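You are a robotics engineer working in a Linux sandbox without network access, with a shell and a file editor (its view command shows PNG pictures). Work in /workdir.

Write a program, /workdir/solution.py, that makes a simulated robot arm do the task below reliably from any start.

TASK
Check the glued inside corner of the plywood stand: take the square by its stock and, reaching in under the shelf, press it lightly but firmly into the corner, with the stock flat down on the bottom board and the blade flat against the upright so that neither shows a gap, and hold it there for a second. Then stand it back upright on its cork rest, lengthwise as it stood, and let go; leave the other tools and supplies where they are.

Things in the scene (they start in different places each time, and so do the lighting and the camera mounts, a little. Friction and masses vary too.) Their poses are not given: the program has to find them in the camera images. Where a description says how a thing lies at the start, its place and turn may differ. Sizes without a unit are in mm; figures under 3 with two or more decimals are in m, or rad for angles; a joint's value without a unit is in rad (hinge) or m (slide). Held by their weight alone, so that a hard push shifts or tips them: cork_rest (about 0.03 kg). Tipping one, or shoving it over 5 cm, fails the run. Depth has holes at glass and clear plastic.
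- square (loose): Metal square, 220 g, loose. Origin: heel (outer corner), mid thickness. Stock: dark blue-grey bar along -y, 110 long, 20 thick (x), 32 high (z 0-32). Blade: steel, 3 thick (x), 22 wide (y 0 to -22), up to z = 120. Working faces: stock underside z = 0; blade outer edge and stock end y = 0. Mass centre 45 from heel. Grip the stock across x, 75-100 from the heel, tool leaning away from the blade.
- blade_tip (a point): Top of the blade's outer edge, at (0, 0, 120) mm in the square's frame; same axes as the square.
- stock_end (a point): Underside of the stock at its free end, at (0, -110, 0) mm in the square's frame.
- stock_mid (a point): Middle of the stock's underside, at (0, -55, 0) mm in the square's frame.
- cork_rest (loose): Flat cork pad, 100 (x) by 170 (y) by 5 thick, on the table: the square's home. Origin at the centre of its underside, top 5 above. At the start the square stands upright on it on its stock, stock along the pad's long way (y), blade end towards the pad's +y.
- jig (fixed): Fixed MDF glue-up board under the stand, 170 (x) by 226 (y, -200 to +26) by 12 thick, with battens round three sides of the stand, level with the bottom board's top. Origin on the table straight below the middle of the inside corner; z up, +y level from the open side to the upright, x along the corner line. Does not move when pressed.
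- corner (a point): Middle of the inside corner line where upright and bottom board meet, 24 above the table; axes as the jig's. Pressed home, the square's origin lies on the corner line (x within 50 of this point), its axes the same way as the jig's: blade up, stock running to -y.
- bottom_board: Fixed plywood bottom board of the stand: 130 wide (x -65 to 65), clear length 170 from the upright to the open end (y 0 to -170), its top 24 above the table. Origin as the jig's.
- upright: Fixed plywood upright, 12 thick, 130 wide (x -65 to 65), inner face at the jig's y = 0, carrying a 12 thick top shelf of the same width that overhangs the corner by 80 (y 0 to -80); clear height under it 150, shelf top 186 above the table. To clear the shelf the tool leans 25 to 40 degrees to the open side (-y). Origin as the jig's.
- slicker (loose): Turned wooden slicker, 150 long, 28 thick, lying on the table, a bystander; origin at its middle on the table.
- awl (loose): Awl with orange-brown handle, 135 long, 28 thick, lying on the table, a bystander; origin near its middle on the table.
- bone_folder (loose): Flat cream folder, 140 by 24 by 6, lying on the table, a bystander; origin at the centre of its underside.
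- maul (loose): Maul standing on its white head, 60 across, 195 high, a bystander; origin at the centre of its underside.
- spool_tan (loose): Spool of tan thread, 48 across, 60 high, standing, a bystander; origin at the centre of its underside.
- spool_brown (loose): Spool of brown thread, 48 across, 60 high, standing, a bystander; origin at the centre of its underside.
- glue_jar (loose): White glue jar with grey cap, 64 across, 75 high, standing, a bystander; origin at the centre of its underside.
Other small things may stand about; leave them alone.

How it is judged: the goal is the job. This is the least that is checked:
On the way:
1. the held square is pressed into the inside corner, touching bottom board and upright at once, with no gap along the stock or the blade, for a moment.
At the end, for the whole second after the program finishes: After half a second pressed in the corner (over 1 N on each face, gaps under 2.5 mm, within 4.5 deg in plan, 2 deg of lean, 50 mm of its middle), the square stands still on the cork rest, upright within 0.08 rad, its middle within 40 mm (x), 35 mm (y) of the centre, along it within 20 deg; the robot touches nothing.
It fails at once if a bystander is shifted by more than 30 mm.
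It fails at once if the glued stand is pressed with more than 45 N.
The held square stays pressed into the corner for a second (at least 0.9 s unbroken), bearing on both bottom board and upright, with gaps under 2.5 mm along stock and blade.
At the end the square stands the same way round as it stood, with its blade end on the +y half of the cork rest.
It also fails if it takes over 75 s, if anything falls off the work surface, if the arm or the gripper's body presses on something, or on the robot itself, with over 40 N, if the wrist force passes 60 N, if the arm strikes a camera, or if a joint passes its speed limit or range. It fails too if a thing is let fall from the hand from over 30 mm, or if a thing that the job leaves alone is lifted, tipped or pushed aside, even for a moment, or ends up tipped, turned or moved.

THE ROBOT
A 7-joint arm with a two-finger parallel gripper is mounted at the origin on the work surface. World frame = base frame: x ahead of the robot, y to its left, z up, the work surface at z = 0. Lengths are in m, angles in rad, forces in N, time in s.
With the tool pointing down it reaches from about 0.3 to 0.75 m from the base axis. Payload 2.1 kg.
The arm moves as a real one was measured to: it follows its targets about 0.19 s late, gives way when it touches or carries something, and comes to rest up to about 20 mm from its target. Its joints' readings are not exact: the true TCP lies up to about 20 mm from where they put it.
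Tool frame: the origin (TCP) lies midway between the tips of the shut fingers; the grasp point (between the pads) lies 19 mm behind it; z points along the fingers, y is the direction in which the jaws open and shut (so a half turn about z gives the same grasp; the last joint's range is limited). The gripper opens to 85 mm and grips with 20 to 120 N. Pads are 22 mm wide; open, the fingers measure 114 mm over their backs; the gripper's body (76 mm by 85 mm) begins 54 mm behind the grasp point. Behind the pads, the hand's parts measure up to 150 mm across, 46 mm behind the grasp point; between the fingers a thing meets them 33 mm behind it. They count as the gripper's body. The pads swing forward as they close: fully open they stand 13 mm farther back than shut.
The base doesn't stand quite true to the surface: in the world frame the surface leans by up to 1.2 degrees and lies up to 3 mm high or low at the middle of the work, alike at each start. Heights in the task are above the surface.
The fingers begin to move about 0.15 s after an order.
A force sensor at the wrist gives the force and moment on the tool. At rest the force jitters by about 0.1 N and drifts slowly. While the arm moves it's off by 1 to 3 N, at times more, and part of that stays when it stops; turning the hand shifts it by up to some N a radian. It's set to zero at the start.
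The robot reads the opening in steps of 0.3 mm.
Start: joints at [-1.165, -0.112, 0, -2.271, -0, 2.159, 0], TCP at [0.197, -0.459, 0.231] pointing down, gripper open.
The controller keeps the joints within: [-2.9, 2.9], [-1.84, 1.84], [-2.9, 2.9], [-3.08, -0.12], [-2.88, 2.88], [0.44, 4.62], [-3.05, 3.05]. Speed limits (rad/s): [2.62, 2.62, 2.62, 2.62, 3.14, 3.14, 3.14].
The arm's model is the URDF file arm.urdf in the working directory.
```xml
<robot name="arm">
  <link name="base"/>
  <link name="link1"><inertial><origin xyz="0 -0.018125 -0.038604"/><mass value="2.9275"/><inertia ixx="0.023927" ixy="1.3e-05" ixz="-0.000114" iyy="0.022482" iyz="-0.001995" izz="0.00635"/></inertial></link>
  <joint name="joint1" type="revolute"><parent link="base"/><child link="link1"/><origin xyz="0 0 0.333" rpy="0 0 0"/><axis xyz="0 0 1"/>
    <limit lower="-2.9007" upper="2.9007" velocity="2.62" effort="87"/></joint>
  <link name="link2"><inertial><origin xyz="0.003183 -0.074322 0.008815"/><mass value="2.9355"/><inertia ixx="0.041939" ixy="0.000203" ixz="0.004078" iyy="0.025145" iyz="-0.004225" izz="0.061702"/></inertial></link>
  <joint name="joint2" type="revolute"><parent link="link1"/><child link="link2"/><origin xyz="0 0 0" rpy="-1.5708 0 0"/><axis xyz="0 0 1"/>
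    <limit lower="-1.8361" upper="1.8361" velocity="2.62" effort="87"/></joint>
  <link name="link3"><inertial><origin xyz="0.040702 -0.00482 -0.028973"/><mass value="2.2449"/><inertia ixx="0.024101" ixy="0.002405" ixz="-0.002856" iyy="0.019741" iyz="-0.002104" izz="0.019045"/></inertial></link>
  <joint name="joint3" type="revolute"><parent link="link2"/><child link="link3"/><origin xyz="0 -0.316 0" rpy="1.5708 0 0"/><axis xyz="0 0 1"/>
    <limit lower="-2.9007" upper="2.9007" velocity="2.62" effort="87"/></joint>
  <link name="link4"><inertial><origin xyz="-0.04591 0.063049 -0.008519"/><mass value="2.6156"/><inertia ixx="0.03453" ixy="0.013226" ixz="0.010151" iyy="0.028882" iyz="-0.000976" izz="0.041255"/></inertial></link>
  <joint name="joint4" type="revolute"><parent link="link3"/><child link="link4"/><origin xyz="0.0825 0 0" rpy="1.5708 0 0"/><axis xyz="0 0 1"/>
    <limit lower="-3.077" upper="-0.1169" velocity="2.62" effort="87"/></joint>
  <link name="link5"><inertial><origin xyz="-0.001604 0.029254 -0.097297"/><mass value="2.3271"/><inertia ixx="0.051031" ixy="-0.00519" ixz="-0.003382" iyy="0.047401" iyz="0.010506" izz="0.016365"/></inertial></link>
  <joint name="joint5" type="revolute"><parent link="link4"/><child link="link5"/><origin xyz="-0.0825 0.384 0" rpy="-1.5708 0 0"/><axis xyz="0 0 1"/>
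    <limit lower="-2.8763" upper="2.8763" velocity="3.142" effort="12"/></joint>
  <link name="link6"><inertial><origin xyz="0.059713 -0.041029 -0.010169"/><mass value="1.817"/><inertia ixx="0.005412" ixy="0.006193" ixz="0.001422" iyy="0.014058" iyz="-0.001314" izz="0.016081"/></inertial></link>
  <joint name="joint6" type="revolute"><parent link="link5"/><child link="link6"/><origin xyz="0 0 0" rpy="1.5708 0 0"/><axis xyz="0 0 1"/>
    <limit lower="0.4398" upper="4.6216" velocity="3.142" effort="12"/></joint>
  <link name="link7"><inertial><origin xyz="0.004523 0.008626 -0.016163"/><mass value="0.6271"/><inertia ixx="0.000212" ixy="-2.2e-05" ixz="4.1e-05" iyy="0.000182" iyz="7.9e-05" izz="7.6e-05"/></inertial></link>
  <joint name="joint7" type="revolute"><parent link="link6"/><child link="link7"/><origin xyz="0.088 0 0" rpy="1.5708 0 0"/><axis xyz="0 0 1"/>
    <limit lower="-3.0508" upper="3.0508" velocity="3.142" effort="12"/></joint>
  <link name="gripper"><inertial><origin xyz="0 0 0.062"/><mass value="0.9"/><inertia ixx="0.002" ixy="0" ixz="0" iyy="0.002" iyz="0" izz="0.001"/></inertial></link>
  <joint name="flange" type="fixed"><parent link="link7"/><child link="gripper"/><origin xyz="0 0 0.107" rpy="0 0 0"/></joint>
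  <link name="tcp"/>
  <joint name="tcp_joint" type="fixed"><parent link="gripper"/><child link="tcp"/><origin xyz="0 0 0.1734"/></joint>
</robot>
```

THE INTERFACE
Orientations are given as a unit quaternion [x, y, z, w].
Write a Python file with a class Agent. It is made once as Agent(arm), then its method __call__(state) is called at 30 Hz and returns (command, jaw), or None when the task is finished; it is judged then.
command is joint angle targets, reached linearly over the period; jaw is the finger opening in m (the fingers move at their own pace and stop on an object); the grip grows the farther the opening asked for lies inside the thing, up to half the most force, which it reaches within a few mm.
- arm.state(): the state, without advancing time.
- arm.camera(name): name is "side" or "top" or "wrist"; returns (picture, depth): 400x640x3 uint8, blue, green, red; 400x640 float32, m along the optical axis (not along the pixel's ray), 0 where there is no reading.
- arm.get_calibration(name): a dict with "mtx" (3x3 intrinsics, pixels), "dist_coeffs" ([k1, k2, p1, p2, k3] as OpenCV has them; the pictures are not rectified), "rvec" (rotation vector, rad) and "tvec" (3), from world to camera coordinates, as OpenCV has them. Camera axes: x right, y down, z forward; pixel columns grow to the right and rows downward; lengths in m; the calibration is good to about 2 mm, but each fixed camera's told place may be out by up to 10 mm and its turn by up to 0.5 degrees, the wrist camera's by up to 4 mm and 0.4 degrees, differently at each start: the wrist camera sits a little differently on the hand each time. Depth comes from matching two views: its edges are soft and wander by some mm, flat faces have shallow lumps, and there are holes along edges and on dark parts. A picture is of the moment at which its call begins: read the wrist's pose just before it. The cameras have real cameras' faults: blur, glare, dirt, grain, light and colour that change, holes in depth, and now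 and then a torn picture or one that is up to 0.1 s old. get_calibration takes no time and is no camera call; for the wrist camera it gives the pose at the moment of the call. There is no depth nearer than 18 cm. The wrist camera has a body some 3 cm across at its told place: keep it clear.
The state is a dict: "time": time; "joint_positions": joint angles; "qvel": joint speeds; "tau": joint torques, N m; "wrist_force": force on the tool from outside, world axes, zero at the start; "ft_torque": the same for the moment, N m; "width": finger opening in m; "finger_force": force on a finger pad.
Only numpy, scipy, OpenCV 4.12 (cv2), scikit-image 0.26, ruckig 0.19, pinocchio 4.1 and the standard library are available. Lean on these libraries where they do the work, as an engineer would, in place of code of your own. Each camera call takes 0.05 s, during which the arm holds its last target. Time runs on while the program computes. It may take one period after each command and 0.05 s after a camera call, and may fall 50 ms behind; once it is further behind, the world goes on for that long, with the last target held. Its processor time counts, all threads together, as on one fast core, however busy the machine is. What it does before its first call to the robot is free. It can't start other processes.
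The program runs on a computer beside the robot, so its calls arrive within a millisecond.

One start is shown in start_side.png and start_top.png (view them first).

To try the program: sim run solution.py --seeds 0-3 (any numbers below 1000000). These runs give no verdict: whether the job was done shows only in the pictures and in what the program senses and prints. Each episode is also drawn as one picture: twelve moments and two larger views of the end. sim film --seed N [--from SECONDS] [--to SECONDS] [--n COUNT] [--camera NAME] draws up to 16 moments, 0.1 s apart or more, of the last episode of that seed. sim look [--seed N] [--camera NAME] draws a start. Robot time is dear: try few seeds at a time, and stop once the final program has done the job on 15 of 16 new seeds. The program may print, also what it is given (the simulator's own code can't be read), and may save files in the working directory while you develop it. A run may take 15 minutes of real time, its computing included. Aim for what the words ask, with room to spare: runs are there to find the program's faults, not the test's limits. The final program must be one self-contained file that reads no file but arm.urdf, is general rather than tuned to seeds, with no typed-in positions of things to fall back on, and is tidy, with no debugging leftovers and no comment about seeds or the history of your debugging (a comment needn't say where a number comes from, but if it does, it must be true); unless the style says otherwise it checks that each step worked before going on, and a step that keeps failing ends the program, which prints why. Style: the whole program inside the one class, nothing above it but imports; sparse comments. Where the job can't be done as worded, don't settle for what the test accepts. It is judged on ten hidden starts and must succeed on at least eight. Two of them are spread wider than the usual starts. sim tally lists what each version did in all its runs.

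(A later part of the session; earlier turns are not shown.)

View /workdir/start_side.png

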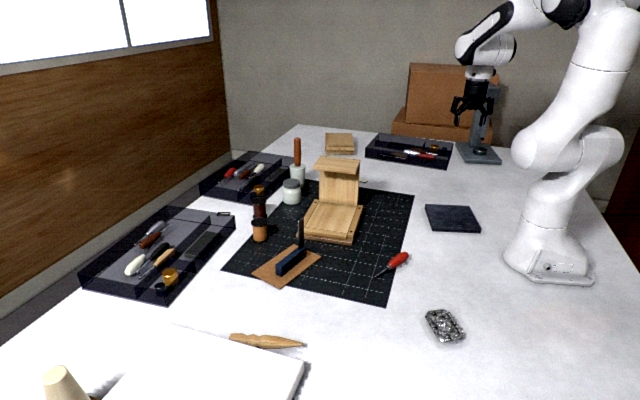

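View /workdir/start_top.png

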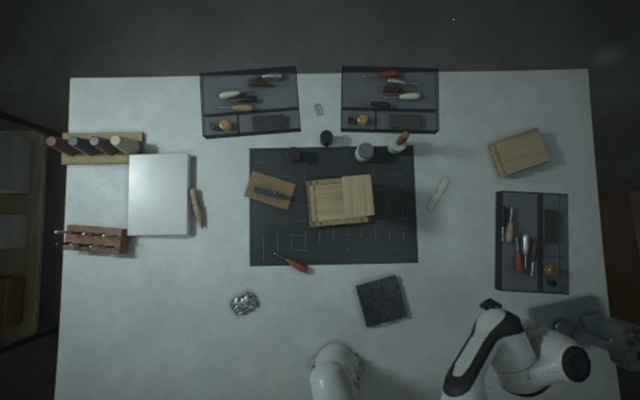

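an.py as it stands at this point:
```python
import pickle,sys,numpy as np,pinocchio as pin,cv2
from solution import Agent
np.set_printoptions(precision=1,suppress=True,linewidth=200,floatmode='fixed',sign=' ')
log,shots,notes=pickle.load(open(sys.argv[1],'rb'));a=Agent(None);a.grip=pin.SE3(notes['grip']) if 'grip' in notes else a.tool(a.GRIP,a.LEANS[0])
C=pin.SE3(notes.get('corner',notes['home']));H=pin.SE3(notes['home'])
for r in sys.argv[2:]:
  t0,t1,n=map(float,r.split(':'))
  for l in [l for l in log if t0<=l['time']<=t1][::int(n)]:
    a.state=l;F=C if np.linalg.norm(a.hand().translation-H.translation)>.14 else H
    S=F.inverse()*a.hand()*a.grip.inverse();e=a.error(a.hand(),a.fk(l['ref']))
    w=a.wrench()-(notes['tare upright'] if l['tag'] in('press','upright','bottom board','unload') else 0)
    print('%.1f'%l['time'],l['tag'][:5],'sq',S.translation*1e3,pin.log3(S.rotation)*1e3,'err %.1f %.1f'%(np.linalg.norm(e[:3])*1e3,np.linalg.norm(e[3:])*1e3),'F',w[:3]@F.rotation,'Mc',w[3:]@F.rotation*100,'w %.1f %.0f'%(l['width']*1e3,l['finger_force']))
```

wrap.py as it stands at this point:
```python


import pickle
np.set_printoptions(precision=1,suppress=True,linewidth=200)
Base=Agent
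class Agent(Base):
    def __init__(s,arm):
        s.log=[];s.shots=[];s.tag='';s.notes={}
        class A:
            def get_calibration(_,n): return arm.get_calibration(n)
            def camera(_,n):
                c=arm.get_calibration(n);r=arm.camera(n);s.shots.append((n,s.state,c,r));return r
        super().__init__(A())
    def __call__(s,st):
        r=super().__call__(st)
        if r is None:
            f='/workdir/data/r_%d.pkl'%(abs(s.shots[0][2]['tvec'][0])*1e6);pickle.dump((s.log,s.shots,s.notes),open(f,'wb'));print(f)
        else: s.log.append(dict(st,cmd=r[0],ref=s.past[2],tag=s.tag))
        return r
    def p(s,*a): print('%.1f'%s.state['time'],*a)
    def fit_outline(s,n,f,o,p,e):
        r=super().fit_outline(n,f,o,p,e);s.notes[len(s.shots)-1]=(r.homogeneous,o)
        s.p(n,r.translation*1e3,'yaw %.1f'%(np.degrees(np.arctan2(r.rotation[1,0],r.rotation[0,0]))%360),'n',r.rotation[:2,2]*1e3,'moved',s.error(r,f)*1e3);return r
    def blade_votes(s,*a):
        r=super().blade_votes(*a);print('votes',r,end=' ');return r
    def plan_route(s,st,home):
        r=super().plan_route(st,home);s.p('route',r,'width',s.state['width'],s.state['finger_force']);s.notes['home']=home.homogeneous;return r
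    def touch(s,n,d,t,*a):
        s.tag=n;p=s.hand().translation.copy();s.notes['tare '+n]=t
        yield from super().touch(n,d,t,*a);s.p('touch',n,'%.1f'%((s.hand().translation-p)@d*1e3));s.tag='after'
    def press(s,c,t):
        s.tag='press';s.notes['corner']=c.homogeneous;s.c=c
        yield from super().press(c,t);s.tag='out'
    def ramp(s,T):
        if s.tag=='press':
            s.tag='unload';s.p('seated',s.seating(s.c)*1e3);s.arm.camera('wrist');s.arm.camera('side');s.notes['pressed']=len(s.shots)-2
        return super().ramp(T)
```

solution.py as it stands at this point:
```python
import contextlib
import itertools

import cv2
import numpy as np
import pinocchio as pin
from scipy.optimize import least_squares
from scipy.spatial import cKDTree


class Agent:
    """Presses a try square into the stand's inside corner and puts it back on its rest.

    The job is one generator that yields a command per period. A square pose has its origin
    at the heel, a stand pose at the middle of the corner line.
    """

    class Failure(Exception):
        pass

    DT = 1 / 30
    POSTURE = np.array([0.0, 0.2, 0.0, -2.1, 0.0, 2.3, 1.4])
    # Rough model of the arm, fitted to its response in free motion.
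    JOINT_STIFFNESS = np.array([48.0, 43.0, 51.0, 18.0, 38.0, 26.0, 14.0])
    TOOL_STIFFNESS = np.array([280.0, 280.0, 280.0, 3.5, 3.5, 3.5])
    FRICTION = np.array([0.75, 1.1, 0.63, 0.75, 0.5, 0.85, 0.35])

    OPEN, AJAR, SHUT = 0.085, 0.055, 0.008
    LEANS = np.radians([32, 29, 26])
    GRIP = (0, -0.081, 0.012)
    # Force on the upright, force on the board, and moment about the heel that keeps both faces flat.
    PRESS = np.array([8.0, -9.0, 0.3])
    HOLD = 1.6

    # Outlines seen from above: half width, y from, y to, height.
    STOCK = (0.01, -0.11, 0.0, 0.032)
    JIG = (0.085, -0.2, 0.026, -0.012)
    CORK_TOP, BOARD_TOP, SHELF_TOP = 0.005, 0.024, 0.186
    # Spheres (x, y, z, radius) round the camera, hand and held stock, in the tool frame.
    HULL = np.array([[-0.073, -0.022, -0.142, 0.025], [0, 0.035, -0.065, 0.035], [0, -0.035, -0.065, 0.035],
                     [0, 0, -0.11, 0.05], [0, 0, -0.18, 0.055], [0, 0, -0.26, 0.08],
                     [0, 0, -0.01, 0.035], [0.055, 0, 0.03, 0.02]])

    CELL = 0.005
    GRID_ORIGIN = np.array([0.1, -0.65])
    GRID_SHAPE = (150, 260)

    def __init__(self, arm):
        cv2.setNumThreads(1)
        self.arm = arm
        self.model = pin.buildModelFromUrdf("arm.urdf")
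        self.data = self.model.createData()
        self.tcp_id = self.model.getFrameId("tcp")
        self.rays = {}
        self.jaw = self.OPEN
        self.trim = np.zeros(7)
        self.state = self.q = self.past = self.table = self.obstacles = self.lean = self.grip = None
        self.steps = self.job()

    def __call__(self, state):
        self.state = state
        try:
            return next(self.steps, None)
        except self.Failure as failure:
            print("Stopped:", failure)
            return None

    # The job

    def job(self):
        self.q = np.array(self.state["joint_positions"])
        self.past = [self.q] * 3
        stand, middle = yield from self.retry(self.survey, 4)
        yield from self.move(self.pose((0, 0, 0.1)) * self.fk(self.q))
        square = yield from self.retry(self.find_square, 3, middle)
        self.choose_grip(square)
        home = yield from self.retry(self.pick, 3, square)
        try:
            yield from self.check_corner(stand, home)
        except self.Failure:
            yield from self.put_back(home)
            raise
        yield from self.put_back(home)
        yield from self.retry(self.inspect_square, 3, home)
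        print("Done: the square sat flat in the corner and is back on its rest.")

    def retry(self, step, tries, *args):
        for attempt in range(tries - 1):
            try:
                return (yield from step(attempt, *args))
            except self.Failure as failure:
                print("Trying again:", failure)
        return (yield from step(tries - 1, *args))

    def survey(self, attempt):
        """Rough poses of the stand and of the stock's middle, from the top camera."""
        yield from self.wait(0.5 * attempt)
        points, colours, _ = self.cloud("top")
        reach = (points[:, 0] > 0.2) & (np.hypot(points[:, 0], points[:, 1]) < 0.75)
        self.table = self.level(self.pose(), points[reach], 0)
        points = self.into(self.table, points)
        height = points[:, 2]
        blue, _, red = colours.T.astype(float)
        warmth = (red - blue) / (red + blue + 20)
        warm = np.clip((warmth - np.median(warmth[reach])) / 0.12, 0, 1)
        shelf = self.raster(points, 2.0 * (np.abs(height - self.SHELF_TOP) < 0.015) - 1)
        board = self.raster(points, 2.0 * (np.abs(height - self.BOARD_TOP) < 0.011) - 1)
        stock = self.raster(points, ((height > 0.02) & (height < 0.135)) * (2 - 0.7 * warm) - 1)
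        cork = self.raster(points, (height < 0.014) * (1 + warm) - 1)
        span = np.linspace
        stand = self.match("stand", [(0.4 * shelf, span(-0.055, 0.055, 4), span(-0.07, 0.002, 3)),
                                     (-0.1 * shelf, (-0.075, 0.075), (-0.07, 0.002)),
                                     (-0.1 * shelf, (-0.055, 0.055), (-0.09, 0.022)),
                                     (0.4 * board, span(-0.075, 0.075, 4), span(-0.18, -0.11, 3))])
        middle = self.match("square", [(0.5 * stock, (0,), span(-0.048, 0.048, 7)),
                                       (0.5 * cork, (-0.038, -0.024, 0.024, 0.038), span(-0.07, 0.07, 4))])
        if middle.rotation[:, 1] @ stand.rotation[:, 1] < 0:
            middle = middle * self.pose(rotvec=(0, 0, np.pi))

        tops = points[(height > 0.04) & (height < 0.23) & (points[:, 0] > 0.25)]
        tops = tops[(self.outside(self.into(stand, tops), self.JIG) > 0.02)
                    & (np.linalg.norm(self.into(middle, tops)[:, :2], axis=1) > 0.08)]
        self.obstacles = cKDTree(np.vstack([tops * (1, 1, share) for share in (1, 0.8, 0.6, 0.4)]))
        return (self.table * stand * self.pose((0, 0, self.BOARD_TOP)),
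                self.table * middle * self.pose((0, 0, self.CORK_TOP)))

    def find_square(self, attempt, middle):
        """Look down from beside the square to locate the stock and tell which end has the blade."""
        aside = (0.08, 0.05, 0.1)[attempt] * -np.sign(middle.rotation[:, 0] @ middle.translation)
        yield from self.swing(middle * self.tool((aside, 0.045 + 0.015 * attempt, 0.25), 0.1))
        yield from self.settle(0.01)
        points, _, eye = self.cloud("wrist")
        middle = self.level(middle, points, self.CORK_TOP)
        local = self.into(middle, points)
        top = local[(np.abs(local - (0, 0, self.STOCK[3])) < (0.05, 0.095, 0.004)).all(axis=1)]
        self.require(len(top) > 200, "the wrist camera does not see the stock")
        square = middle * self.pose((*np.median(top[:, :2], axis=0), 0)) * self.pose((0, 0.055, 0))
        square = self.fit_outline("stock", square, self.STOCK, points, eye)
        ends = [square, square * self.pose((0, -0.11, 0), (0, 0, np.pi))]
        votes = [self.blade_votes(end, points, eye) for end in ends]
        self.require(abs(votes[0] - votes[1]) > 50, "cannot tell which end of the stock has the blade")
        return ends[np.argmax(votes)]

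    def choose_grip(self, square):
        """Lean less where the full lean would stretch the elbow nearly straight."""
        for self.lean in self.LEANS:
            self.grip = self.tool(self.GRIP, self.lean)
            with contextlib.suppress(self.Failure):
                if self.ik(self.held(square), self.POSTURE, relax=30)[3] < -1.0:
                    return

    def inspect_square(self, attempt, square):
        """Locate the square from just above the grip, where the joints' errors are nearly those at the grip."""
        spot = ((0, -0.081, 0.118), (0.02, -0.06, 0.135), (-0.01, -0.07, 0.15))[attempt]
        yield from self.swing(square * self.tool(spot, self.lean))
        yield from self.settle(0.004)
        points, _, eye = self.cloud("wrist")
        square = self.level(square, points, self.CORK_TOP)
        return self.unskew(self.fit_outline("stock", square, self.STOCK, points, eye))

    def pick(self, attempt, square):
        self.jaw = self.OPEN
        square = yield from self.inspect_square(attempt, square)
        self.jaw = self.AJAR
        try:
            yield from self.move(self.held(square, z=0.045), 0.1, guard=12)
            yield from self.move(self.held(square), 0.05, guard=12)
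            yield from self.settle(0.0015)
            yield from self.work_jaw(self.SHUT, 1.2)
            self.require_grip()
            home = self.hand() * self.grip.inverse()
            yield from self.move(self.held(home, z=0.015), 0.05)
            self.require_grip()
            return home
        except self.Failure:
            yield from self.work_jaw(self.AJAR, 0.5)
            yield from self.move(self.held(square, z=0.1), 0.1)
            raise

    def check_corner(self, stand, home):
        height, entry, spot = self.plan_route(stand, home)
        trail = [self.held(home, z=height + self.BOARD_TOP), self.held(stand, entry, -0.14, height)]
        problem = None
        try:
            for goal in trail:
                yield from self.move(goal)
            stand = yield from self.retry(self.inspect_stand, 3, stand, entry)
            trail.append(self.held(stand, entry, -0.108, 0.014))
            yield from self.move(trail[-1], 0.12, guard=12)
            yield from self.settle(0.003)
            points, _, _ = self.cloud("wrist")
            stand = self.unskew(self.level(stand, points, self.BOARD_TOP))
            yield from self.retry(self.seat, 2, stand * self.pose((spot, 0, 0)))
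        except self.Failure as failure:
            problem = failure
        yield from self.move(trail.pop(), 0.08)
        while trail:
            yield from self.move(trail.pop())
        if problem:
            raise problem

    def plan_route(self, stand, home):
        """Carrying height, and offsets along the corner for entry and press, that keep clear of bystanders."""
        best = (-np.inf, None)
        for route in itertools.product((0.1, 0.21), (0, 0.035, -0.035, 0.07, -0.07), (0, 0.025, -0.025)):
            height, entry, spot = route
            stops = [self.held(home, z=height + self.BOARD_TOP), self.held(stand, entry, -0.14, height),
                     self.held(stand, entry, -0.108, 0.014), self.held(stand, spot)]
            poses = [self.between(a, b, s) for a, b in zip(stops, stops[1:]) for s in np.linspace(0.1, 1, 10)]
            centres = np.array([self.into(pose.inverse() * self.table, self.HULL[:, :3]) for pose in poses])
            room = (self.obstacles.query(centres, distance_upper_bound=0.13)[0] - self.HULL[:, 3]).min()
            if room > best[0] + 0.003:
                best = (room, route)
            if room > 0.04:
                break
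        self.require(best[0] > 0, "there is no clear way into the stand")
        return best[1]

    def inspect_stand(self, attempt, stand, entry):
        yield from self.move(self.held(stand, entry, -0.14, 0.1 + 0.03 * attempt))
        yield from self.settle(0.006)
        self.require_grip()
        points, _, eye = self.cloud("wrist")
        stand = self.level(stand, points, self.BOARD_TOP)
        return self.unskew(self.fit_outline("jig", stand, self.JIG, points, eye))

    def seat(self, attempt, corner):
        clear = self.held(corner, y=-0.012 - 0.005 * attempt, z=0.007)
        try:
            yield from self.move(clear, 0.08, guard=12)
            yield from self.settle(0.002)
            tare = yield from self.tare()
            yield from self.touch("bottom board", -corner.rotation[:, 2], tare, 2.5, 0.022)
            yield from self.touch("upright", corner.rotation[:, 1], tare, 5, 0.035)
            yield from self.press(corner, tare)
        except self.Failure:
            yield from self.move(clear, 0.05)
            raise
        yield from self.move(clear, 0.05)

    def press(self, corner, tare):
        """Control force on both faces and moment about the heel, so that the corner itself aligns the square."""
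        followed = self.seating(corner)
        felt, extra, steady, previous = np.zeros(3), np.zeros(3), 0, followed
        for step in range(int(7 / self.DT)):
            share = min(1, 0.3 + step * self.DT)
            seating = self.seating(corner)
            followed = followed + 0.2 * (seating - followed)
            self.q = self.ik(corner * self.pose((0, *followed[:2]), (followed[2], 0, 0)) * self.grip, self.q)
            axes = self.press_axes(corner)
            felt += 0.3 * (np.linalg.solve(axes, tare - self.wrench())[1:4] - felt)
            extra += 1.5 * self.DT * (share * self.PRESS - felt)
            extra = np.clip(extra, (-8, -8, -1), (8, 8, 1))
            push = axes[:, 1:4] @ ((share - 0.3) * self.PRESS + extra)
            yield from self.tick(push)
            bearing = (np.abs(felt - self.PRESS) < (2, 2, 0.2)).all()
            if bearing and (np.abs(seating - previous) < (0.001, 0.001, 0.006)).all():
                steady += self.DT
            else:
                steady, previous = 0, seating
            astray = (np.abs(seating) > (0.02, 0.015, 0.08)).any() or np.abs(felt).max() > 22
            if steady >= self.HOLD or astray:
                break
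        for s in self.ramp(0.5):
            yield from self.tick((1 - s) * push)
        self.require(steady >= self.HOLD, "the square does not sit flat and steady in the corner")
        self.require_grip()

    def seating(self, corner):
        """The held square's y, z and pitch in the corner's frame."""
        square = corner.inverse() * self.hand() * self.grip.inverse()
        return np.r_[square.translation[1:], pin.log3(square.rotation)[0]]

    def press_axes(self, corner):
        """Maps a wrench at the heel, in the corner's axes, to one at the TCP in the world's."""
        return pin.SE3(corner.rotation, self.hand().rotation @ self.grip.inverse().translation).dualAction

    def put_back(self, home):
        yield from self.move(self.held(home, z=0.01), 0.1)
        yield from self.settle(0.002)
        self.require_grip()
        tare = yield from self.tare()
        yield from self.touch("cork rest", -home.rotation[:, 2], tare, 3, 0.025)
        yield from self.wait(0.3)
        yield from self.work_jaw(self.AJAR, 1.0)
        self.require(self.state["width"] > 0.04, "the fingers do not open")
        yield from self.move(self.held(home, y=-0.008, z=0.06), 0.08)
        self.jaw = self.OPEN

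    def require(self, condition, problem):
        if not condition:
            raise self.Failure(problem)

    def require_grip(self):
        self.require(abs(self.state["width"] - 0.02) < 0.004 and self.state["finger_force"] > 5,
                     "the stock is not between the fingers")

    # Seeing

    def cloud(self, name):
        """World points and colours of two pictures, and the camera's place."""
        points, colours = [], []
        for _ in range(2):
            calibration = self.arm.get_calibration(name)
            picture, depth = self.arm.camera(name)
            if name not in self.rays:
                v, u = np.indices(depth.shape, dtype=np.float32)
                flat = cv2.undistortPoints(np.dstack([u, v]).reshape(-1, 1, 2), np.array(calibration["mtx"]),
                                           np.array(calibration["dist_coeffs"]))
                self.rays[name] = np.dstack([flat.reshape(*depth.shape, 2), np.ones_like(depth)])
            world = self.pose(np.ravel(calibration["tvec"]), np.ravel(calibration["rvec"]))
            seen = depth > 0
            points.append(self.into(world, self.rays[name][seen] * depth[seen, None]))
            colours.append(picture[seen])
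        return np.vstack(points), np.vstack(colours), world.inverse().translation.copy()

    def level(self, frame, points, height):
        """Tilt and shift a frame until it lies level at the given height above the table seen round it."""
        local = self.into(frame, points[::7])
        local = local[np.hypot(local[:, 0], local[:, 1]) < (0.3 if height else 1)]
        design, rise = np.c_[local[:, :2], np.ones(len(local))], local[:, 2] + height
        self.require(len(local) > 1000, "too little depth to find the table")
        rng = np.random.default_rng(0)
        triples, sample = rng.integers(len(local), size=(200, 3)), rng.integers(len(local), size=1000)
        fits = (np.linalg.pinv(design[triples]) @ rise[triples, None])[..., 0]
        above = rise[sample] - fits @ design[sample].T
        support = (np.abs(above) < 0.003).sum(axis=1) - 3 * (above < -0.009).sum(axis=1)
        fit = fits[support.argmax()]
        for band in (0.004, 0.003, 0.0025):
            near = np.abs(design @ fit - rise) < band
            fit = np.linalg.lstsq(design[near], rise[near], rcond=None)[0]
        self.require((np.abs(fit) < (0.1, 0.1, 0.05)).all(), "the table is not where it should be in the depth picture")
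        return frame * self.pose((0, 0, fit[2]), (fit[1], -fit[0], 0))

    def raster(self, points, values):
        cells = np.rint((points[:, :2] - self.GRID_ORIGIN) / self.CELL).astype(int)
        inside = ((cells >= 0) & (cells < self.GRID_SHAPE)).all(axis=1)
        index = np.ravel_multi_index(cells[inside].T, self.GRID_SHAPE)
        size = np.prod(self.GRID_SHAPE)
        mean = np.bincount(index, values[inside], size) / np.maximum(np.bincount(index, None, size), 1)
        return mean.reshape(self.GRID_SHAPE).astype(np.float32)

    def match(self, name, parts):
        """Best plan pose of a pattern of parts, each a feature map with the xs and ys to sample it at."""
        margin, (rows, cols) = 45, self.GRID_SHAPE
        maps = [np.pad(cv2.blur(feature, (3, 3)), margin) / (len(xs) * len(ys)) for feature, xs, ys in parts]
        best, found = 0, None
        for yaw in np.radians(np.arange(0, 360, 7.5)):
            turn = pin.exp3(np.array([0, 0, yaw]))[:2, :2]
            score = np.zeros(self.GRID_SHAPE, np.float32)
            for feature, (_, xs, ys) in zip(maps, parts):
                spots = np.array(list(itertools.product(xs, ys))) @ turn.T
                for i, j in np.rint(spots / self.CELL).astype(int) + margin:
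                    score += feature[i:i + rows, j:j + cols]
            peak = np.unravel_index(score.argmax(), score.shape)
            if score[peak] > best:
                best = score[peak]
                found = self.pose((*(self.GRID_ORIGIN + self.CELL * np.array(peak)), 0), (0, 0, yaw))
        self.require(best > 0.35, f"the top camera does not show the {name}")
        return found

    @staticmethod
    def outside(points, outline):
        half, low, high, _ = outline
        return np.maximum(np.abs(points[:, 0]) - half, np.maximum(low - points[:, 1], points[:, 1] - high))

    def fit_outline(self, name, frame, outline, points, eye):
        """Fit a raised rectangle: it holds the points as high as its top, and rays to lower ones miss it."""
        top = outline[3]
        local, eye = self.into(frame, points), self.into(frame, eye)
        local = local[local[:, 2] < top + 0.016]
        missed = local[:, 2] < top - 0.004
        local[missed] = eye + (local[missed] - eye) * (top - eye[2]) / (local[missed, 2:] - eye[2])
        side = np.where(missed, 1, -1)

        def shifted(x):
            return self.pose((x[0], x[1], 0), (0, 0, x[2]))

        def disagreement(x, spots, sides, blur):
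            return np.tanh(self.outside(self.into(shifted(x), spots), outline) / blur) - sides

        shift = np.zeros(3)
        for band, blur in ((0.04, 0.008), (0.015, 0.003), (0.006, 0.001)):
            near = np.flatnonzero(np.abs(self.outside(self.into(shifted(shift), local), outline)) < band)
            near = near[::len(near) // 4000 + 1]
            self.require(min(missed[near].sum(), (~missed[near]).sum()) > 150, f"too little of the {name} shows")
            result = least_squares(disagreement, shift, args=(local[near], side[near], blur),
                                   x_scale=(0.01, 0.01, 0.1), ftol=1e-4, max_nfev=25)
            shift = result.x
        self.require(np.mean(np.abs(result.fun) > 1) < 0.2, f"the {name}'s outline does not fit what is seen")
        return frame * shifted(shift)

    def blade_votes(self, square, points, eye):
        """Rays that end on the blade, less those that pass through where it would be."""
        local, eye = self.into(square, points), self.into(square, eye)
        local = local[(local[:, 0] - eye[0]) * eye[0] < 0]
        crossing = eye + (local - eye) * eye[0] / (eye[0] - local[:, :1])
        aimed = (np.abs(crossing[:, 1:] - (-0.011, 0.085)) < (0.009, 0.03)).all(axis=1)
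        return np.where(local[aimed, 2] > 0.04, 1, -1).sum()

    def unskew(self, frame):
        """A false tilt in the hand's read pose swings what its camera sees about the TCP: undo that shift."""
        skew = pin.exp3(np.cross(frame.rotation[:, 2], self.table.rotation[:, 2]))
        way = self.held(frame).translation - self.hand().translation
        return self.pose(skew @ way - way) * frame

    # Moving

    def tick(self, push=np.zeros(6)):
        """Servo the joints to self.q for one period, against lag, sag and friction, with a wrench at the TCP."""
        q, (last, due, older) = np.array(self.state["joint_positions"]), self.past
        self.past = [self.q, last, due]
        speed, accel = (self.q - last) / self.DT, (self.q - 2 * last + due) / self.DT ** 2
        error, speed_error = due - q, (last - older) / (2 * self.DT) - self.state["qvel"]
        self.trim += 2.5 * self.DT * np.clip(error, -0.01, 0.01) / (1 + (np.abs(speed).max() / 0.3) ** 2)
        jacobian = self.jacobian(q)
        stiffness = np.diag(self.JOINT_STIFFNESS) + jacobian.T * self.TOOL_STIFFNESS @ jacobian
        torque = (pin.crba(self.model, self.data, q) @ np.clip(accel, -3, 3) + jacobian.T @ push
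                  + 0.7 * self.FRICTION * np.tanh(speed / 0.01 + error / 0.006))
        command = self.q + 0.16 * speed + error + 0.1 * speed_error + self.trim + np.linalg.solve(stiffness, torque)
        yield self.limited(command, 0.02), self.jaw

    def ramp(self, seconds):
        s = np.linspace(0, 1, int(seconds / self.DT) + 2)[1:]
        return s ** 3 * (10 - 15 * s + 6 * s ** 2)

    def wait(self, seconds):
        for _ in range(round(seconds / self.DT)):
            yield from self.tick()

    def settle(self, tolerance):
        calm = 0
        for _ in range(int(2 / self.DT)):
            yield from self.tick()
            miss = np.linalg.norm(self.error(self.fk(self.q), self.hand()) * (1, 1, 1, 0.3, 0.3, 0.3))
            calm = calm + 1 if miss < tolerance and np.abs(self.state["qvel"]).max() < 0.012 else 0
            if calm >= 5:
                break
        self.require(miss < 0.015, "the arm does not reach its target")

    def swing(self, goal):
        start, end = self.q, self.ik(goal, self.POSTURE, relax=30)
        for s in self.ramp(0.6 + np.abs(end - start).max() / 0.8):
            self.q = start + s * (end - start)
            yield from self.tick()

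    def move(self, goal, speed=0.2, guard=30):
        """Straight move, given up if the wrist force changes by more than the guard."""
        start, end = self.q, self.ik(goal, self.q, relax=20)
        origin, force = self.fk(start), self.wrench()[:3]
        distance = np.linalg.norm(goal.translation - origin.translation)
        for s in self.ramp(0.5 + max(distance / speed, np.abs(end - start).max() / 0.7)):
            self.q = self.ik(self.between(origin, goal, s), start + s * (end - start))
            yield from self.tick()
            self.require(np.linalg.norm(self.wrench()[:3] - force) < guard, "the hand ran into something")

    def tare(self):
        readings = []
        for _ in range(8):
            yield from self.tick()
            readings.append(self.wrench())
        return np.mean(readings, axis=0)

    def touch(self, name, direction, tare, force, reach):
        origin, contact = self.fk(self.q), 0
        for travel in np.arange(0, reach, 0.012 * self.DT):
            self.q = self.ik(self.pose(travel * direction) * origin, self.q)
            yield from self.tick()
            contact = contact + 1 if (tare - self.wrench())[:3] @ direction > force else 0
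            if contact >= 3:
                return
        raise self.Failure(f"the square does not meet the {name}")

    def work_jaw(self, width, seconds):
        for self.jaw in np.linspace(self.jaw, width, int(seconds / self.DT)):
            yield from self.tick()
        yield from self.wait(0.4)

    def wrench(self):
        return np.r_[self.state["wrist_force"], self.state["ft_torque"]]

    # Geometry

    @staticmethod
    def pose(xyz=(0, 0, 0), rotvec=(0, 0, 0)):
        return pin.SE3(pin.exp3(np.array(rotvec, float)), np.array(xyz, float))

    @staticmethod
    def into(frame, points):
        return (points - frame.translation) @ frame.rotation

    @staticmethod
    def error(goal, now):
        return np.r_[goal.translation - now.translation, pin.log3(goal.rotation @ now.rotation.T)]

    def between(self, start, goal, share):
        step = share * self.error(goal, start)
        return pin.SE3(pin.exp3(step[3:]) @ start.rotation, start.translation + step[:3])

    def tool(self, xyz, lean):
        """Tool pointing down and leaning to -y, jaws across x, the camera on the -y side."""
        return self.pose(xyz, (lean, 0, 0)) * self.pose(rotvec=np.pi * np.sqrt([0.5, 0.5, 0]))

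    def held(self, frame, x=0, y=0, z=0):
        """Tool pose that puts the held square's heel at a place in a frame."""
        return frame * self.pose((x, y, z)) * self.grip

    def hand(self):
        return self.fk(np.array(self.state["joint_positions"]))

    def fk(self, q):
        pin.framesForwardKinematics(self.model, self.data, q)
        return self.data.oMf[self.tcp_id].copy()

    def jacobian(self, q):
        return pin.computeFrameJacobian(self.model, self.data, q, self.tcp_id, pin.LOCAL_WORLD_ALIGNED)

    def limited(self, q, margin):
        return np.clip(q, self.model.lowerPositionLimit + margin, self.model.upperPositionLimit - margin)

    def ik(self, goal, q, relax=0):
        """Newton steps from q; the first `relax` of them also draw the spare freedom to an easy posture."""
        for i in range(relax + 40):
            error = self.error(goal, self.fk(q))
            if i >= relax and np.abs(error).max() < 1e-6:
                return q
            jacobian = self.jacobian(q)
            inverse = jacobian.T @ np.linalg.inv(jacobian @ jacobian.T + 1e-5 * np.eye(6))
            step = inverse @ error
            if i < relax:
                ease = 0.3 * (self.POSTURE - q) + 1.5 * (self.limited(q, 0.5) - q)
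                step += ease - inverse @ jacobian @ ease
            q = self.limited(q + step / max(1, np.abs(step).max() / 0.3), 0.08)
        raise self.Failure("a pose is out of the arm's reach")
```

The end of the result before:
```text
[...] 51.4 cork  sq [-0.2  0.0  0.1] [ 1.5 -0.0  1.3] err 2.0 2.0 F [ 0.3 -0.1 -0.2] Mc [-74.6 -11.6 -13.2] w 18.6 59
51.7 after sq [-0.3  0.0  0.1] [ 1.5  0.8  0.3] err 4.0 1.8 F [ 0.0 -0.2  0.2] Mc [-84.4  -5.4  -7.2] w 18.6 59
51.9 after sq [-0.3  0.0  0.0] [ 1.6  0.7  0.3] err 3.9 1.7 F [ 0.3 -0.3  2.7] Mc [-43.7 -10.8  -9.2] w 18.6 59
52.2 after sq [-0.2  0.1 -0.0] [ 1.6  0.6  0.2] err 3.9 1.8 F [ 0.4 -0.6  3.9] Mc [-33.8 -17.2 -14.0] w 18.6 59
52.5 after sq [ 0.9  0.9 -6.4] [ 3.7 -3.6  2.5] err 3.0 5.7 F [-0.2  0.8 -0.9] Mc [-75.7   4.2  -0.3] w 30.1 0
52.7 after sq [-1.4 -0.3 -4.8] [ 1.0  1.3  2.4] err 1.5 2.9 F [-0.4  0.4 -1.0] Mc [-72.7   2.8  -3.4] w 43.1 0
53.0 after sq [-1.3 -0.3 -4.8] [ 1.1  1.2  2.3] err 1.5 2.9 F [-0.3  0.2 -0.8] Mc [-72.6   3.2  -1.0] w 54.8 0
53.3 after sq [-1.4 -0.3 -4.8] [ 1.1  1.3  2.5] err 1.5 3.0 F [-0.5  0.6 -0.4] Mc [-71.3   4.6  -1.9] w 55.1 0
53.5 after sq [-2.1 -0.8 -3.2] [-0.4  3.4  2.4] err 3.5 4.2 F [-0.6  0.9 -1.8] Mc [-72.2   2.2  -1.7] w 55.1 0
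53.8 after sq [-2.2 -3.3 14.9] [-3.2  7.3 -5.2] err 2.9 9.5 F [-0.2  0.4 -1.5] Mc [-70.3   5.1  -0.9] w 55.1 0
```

```bash
cd /workdir; python3 - <<'E'
s=open('solution.py').read()
s=s.replace("""            if contact >= 3:
                return
""","""            if contact >= 3:
                overrun = (self.fk(self.q).translation - self.hand().translation) @ direction
                self.q = self.ik(self.pose((travel - overrun) * direction) * origin, self.q)
                self.past = [self.q] * 3
                return
""")
open('solution.py','w').write(s)
E
sed -i "s/s.notes\['home'\]=home.homogeneous;/&s.notes['grip']=s.grip.homogeneous;/" wrap.py
cat solution.py wrap.py > cal.py; cat >> cal.py <<'E'
    def seat(s,attempt,c):
        s.notes['corner']=c.homogeneous
        for n,p,a,d in [('heel',(0,-.03,.005),-.05,-c.rotation[:,2]),('end',(0,-.03,.011),.05,-c.rotation[:,2]),('tip',(0,-.012,.008),-.05,c.rotation[:,1])]:
            s.tag='';yield from s.move(c*s.pose(p,(a,0,0))*s.grip,.08);yield from s.settle(.002)
            t=yield from s.tare()
            yield from s.touch(n,d,t,4.5,.03)
        s.notes['tare upright']=t
        yield from s.move(s.held(c,y=-.02,z=.01))
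E
sim run cal.py --seeds 1; cat > t6.py <<'E'
import pickle,numpy as np,pinocchio as pin
from solution import Agent
np.set_printoptions(precision=3,suppress=True,linewidth=200)
log,shots,notes=pickle.load(open('data/r_56671.pkl','rb'));a=Agent(None);G=pin.SE3(notes['grip'])
for n,p in [('heel',(0,0,0)),('end',(0,-.11,0)),('tip',(0,0,.12))]:
    print(n,G.inverse().act(np.array(p,float)))
    for l in [l for l in log if l['tag']==n][-8:]:
        a.state=l;R=a.hand().rotation;w=a.wrench()-notes['tare '+n];F=w[:3]@R;M=w[3:]@R;r=G.inverse().act(np.array(p,float))
        print(F,M,'L',(M[1]-np.cross(r,F)[1])/F[0])
for l in log[:450:15]:
    a.state=l;R=a.hand().rotation;print(round(l['time'],1),R[2],l['wrist_force'],l['ft_torque']@R)
E
python3 t6.py
```

```text
seed 1: ran (38.63 s, 0.8 s of it while the program computed)
  peaks (forces smoothed over 0.04 s; joint_speed as a share of its limit): {'wrist_N': 6.71, 'joint_speed': 0.39}
  printed:
    5.4 stock [573.7 215.1  17.3] yaw 177.3 n [-42.   -4.2] moved [ 4.6 -9.7  0.2 -3.6 -0.4 84.9]
    votes 674 votes -905 7.4 stock [572.1 219.7  16.5] yaw 177.3 n [-36.8  -8.1] moved [-1.6  4.6 -0.   0.   0.  -0.1]
    12.8 route (0.1, 0, 0) width 0.01887 58.393388986587524
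    16.3 jig [535.2 -77.3  29.3] yaw 192.0 n [-31.2 -16.8] moved [ 30.4 -11.5   0.8  -2.5  -1.3  79.6]
    20.7 touch heel 3.7
    22.7 touch end 4.2
    25.0 touch tip 6.7
    33.1 touch cork rest 10.5
    37.1 stock [570.3 220.5  16.5] yaw 177.6 n [-37.1  -8.4] moved [ 1.1 -1.2  0.  -0.1 -0.   3.4]
    Done: the square sat flat in the corner and is back on its rest.
    /workdir/data/r_56671.pkl
seed 1 drawn, picture: /workdir/pics/film_15_1.png
1 run
heel [ 0.062 -0.     0.053]
[ 0.014 -0.025 -2.969] [-0.163  0.415  0.007] L 16.9071221133579
[ 0.685  0.137 -2.328] [-0.144  0.404  0.001] L 0.324198337339108
[ 0.464  0.292 -2.449] [-0.127  0.358  0.001] L 0.3894313329446114
[ 0.804  0.023 -2.751] [-0.095  0.422  0.004] L 0.2589437234958413
[ 1.29   0.284 -3.533] [-0.049  0.574 -0.002] L 0.22110268967357333
[ 1.231  0.483 -4.443] [-0.153  0.631  0.007] L 0.2345723798069491
[ 1.052  0.431 -5.021] [-0.197  0.694  0.019] L 0.30871874260648796
[ 1.567  0.348 -5.483] [-0.205  0.744  0.006] L 0.2036550884894507
end [-0.031  0.    -0.005]
[0.176 0.216 0.174] [-0.019  0.025 -0.021] L 0.11778969441367088
[0.144 0.038 0.235] [-0.014 -0.002 -0.   ] L -0.06204310443087959
[ 3.56   2.102 -4.897] [-0.663  0.816 -0.088] L 0.2770283618170868
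[ 1.689  0.995 -1.84 ] [-0.213  0.286 -0.019] L 0.2079643073825508
[ 0.35   0.005 -0.357] [ 0.002  0.066 -0.02 ] L 0.2246906780797954
[ 1.618  0.587 -2.62 ] [-0.241  0.331 -0.037] L 0.2600493891050335
[ 2.662  1.31  -4.786] [-0.422  0.589 -0.065] L 0.28215302310082335
[ 2.369  1.499 -4.177] [-0.37   0.504 -0.056] L 0.2725391859279381
tip [ 0.126  0.    -0.049]
[-2.212 -0.118 -1.095] [-0.014 -0.338  0.008] L 0.26361864499804033
[-2.807 -0.148 -0.854] [-0.04  -0.467  0.052] L 0.25348076227145844
[-3.113 -0.037 -1.174] [-0.048 -0.478  0.065] L 0.24963190110227537
[-3.135  0.208 -1.664] [-0.064 -0.496  0.069] L 0.27380327992293935
[-3.135 -0.016 -2.048] [-0.075 -0.559  0.065] L 0.3093246691542315
[-3.673  0.321 -2.207] [-0.066 -0.626  0.064] L 0.2946811693319377
[-4.273  0.46  -2.573] [-0.129 -0.707  0.099] L 0.28983446999806844
[-4.531  0.515 -2.651] [-0.158 -0.742  0.124] L 0.2860614842111875
0.0 [-0.002 -0.    -1.   ] [0. 0. 0.] [ 0.015 -0.    -0.004]
0.9 [-0.003 -0.002 -1.   ] [-0.647  0.203 -1.063] [ 0.005 -0.016 -0.006]
1.4 [-0.004 -0.001 -1.   ] [ 1.412  0.703 -0.475] [-0.007 -0.023 -0.011]
1.9 [-0.004 -0.001 -1.   ] [ 0.238 -0.17   0.238] [ 0.022  0.01  -0.006]
2.4 [-0.001  0.003 -1.   ] [-0.484 -0.529  0.183] [-0.046  0.004  0.011]
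2.9 [ 0.013  0.033 -0.999] [-1.292 -0.699  0.735] [ 0.007  0.    -0.002]
3.4 [ 0.054  0.045 -0.998] [ 2.449 -0.094  0.577] [ 0.112 -0.014 -0.005]
3.9 [ 0.085  0.025 -0.996] [-2.035  0.133 -2.896] [ 0.144 -0.132  0.008]
4.4 [ 0.087  0.006 -0.996] [-0.28  -0.548  1.375] [ 0.047 -0.187  0.013]
4.9 [ 0.083  0.001 -0.997] [-0.946  0.546 -0.534] [ 0.045 -0.176  0.012]
5.4 [ 0.081 -0.001 -0.997] [-0.277  0.01   0.072] [ 0.068 -0.131  0.003]
6.2 [ 0.123  0.019 -0.992] [-1.12  -0.701  1.127] [ 0.062 -0.11   0.017]
6.7 [ 0.39   0.011 -0.921] [-0.717 -0.703 -0.059] [ 0.113 -0.525  0.025]
7.2 [ 0.521 -0.042 -0.853] [-0.551  0.512  0.189] [ 0.007 -0.686  0.046]
8.0 [ 0.525 -0.037 -0.85 ] [0.17  0.756 1.367] [ 0.011 -0.635  0.041]
8.5 [ 0.525 -0.037 -0.85 ] [-0.182  0.522 -0.177] [ 0.011 -0.716  0.051]
9.0 [ 0.522 -0.036 -0.852] [-0.544  0.553  0.478] [ 0.004 -0.704  0.054]
9.5 [ 0.523 -0.035 -0.851] [-0.571  0.879 -0.172] [-0.    -0.708  0.055]
10.0 [ 0.522 -0.035 -0.852] [-0.589  0.413  0.165] [ 0.028 -0.708  0.056]
10.5 [ 0.521 -0.035 -0.853] [-0.277  0.56   0.423] [ 0.017 -0.703  0.045]
11.0 [ 0.521 -0.035 -0.853] [0.018 0.694 0.607] [ 0.019 -0.728  0.038]
11.5 [ 0.521 -0.036 -0.853] [-0.686 -0.036  2.843] [-0.105 -0.272  0.079]
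12.0 [ 0.521 -0.036 -0.853] [-0.173  0.305  0.927] [ 0.041 -0.612  0.038]
12.5 [ 0.518 -0.039 -0.854] [-0.453  0.542 -2.044] [ 0.008 -1.154  0.064]
13.0 [ 0.517 -0.04  -0.855] [-0.083  0.519 -2.197] [ 0.027 -1.161  0.071]
13.5 [ 0.52  -0.039 -0.853] [-0.437 -0.677 -1.17 ] [ 0.02  -1.095  0.051]
14.0 [ 0.522 -0.035 -0.852] [-0.56   0.628 -2.118] [ 0.001 -1.146  0.063]
14.5 [ 0.52  -0.03  -0.854] [-0.18   2.448 -2.451] [ 0.078 -1.184  0.056]
15.0 [ 0.517 -0.013 -0.856] [-0.928 -0.71  -2.533] [ 0.027 -1.088  0.059]
15.5 [ 0.514 -0.005 -0.858] [-0.68  -0.063 -1.936] [ 0.019 -1.081  0.054]
```

```bash
cd /workdir; python3 - <<'E'
s=open('solution.py').read()
s=s.replace("""            axes = self.press_axes(corner)
            felt += 0.3 * (np.linalg.solve(axes, tare - self.wrench())[1:4] - felt)
""","""            at_heel = np.linalg.solve(self.from_heel(corner, self.SENSOR), tare - self.wrench())
            felt += 0.3 * (at_heel[1:4] - felt)
""")
s=s.replace("push = axes[:, 1:4] @ ((share - 0.3) * self.PRESS + extra)","push = self.from_heel(corner, 0)[:, 1:4] @ ((share - 0.2) * self.PRESS + extra)")
i=s.index("    def press_axes");j=s.index("    def put_back")
s=s[:i]+'''    def from_heel(self, corner, point):
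        """Maps a wrench at the heel, in the corner's axes, to one at a point of the tool, in the world's."""
        return pin.SE3(corner.rotation, self.hand().rotation @ (self.grip.inverse().translation - point)).dualAction

'''+s[j:]
s=s.replace("""0.85, 0.35])
""","""0.85, 0.35])
    # The point of the tool frame about which the wrist moment is read.
    SENSOR = np.array([0, 0, -0.28])
""").replace("[8.0, -9.0, 0.3]","[8.0, -9.0, 0.2]")
open('solution.py','w').write(s)
E
cat solution.py wrap.py > dev.py; sim run dev.py --seeds 4-5;  sim run dev.py --seeds 10-11
```

```text
seed 4: ran (43.14 s, 0.97 s of it while the program computed)
  peaks (forces smoothed over 0.04 s; joint_speed as a share of its limit): {'wrist_N': 13.5, 'joint_speed': 0.4}
  printed:
    5.6 stock [593.8 166.3  13.1] yaw 165.9 n [-40.8  -2.1] moved [-0.6 -9.5 -0.  -0.6 -0.  15.9]
    votes 748 votes -1036 7.8 stock [593.3 168.4  12.1] yaw 165.7 n [-36.8  -5.3] moved [-0.6  2.1 -0.   0.1  0.  -3.8]
    13.0 route (0.1, 0, 0) width 0.01887 58.61552596092224
    16.1 jig [ 562.8 -116.7   26.8] yaw 164.6 n [-32.5  -5.8] moved [27.8 -6.2  0.9  0.2  0.  -7.4]
    20.8 touch bottom board 6.9
    22.5 touch upright 13.9
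    28.9 seated [ 2.2 -0.8 -4.5]
    37.6 touch cork rest 10.6
    41.5 stock [593.6 168.5  12.1] yaw 165.9 n [-37.2  -5.8] moved [ 4.1 -0.7  0.1 -0.1 -0.   3.2]
    Done: the square sat flat in the corner and is back on its rest.
    /workdir/data/r_40745.pkl
seed 5: ran (56.59 s, 0.62 s of it while the program computed)
  peaks (forces smoothed over 0.04 s; joint_speed as a share of its limit): {'wrist_N': 13.18, 'joint_speed': 0.4}
  printed:
    6.0 stock [447.6 224.4  14.4] yaw 156.5 n [-45.7 -10. ] moved [  1.5 -13.   -0.1  -5.2  -1.1 114.5]
    votes 705 votes -1004 8.1 stock [446.5 225.3   8.4] yaw 156.5 n [-44.1 -14.4] moved [-1.3  0.8 -0.   0.   0.  -0.9]
    13.5 route (0.1, 0.07, 0) width 0.01887 58.61383616924286
    17.1 jig [ 647.8 -148.2   30.1] yaw 171.2 n [-36.7  -5.1] moved [ 33.1  -2.6   1.2  -4.   -0.6 108.5]
    21.8 touch bottom board 4.9
    23.6 touch upright 15.6
    30.6 seated [ 3.9  1.2 -3.5]
    Trying again: the square does not sit flat and steady in the corner
    33.7 touch bottom board 5.2
    35.9 touch upright 20.1
    42.9 seated [ 3.9  1.3 -2.6]
    52.3 touch cork rest 10.4
    Stopped: the square does not sit flat and steady in the corner
    /workdir/data/r_38183.pkl
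seed 4 drawn, picture: /workdir/pics/film_17_4.png
seed 5 drawn, picture: /workdir/pics/film_17_5.png
2 run
seed 10: ran (52.63 s, 0.77 s of it while the program computed)
  peaks (forces smoothed over 0.04 s; joint_speed as a share of its limit): {'wrist_N': 13.58, 'joint_speed': 0.37}
  printed:
    4.5 stock [531.1 114.3  12.1] yaw 194.4 n [-36.9   0.6] moved [ 2.8 -8.3  0.1  0.4 -0.  -9.8]
    votes 607 votes -789 6.7 stock [529.7 125.   11.5] yaw 194.9 n [-27.4 -18.1] moved [-1.5 10.7  0.2 -0.2 -0.1  8. ]
    12.0 route (0.1, 0.07, 0) width 0.01887 58.4404456615448
    15.2 jig [ 674.1 -161.7   32.6] yaw 166.6 n [-30.2  -3.4] moved [19.3 -5.8  0.6 -0.9 -0.1 28.4]
    19.7 touch bottom board 2.8
    21.5 touch upright 16.0
    28.5 seated [ 4.1  2.8 -5.1]
    Trying again: the square does not sit flat and steady in the corner
    31.5 touch bottom board 2.9
    33.7 touch upright 20.1
    37.8 seated [ 4.1  2.9 -3.9]
    46.9 touch cork rest 10.3
    51.0 stock [528.8 124.8  11.5] yaw 194.9 n [-27.9 -18.3] moved [ 0.9 -0.8  0.   0.   0.  -0.1]
    Done: the square sat flat in the corner and is back on its rest.
    /workdir/data/r_8787.pkl
seed 11: ran (56.73 s, 0.9 s of it while the program computed)
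  peaks (forces smoothed over 0.04 s; joint_speed as a share of its limit): {'wrist_N': 12.4, 'joint_speed': 0.4}
  printed:
    5.6 stock [561.2 217.2  17.2] yaw 164.5 n [-50.   -4.5] moved [ -2.2 -10.2  -0.2   0.4   0.   -8. ]
    votes 775 votes -1067 8.0 stock [558.7 219.7  15.4] yaw 164.1 n [-46.9  -5.3] moved [-2.5  2.5 -0.1  0.3  0.  -6.4]
    13.4 route (0.1, 0, 0) width 0.01887 58.714147210121155
    17.2 jig [ 483.9 -226.    26.6] yaw 163.1 n [-37.5  -7. ] moved [ 28.9  -5.5   1.    1.2   0.2 -33.1]
    21.9 touch bottom board 6.3
    23.5 touch upright 14.8
    30.5 seated [ 2.5 -0.5 -3.4]
    Trying again: the square does not sit flat and steady in the corner
    33.9 touch bottom board 6.9
    36.0 touch upright 18.9
    43.0 seated [ 2.5 -0.6 -4.1]
    52.5 touch cork rest 10.5
    Stopped: the square does not sit flat and steady in the corner
    /workdir/data/r_50401.pkl
seed 10 drawn, picture: /workdir/pics/film_19_10.png
seed 11 drawn, picture: /workdir/pics/film_19_11.png
2 run
```

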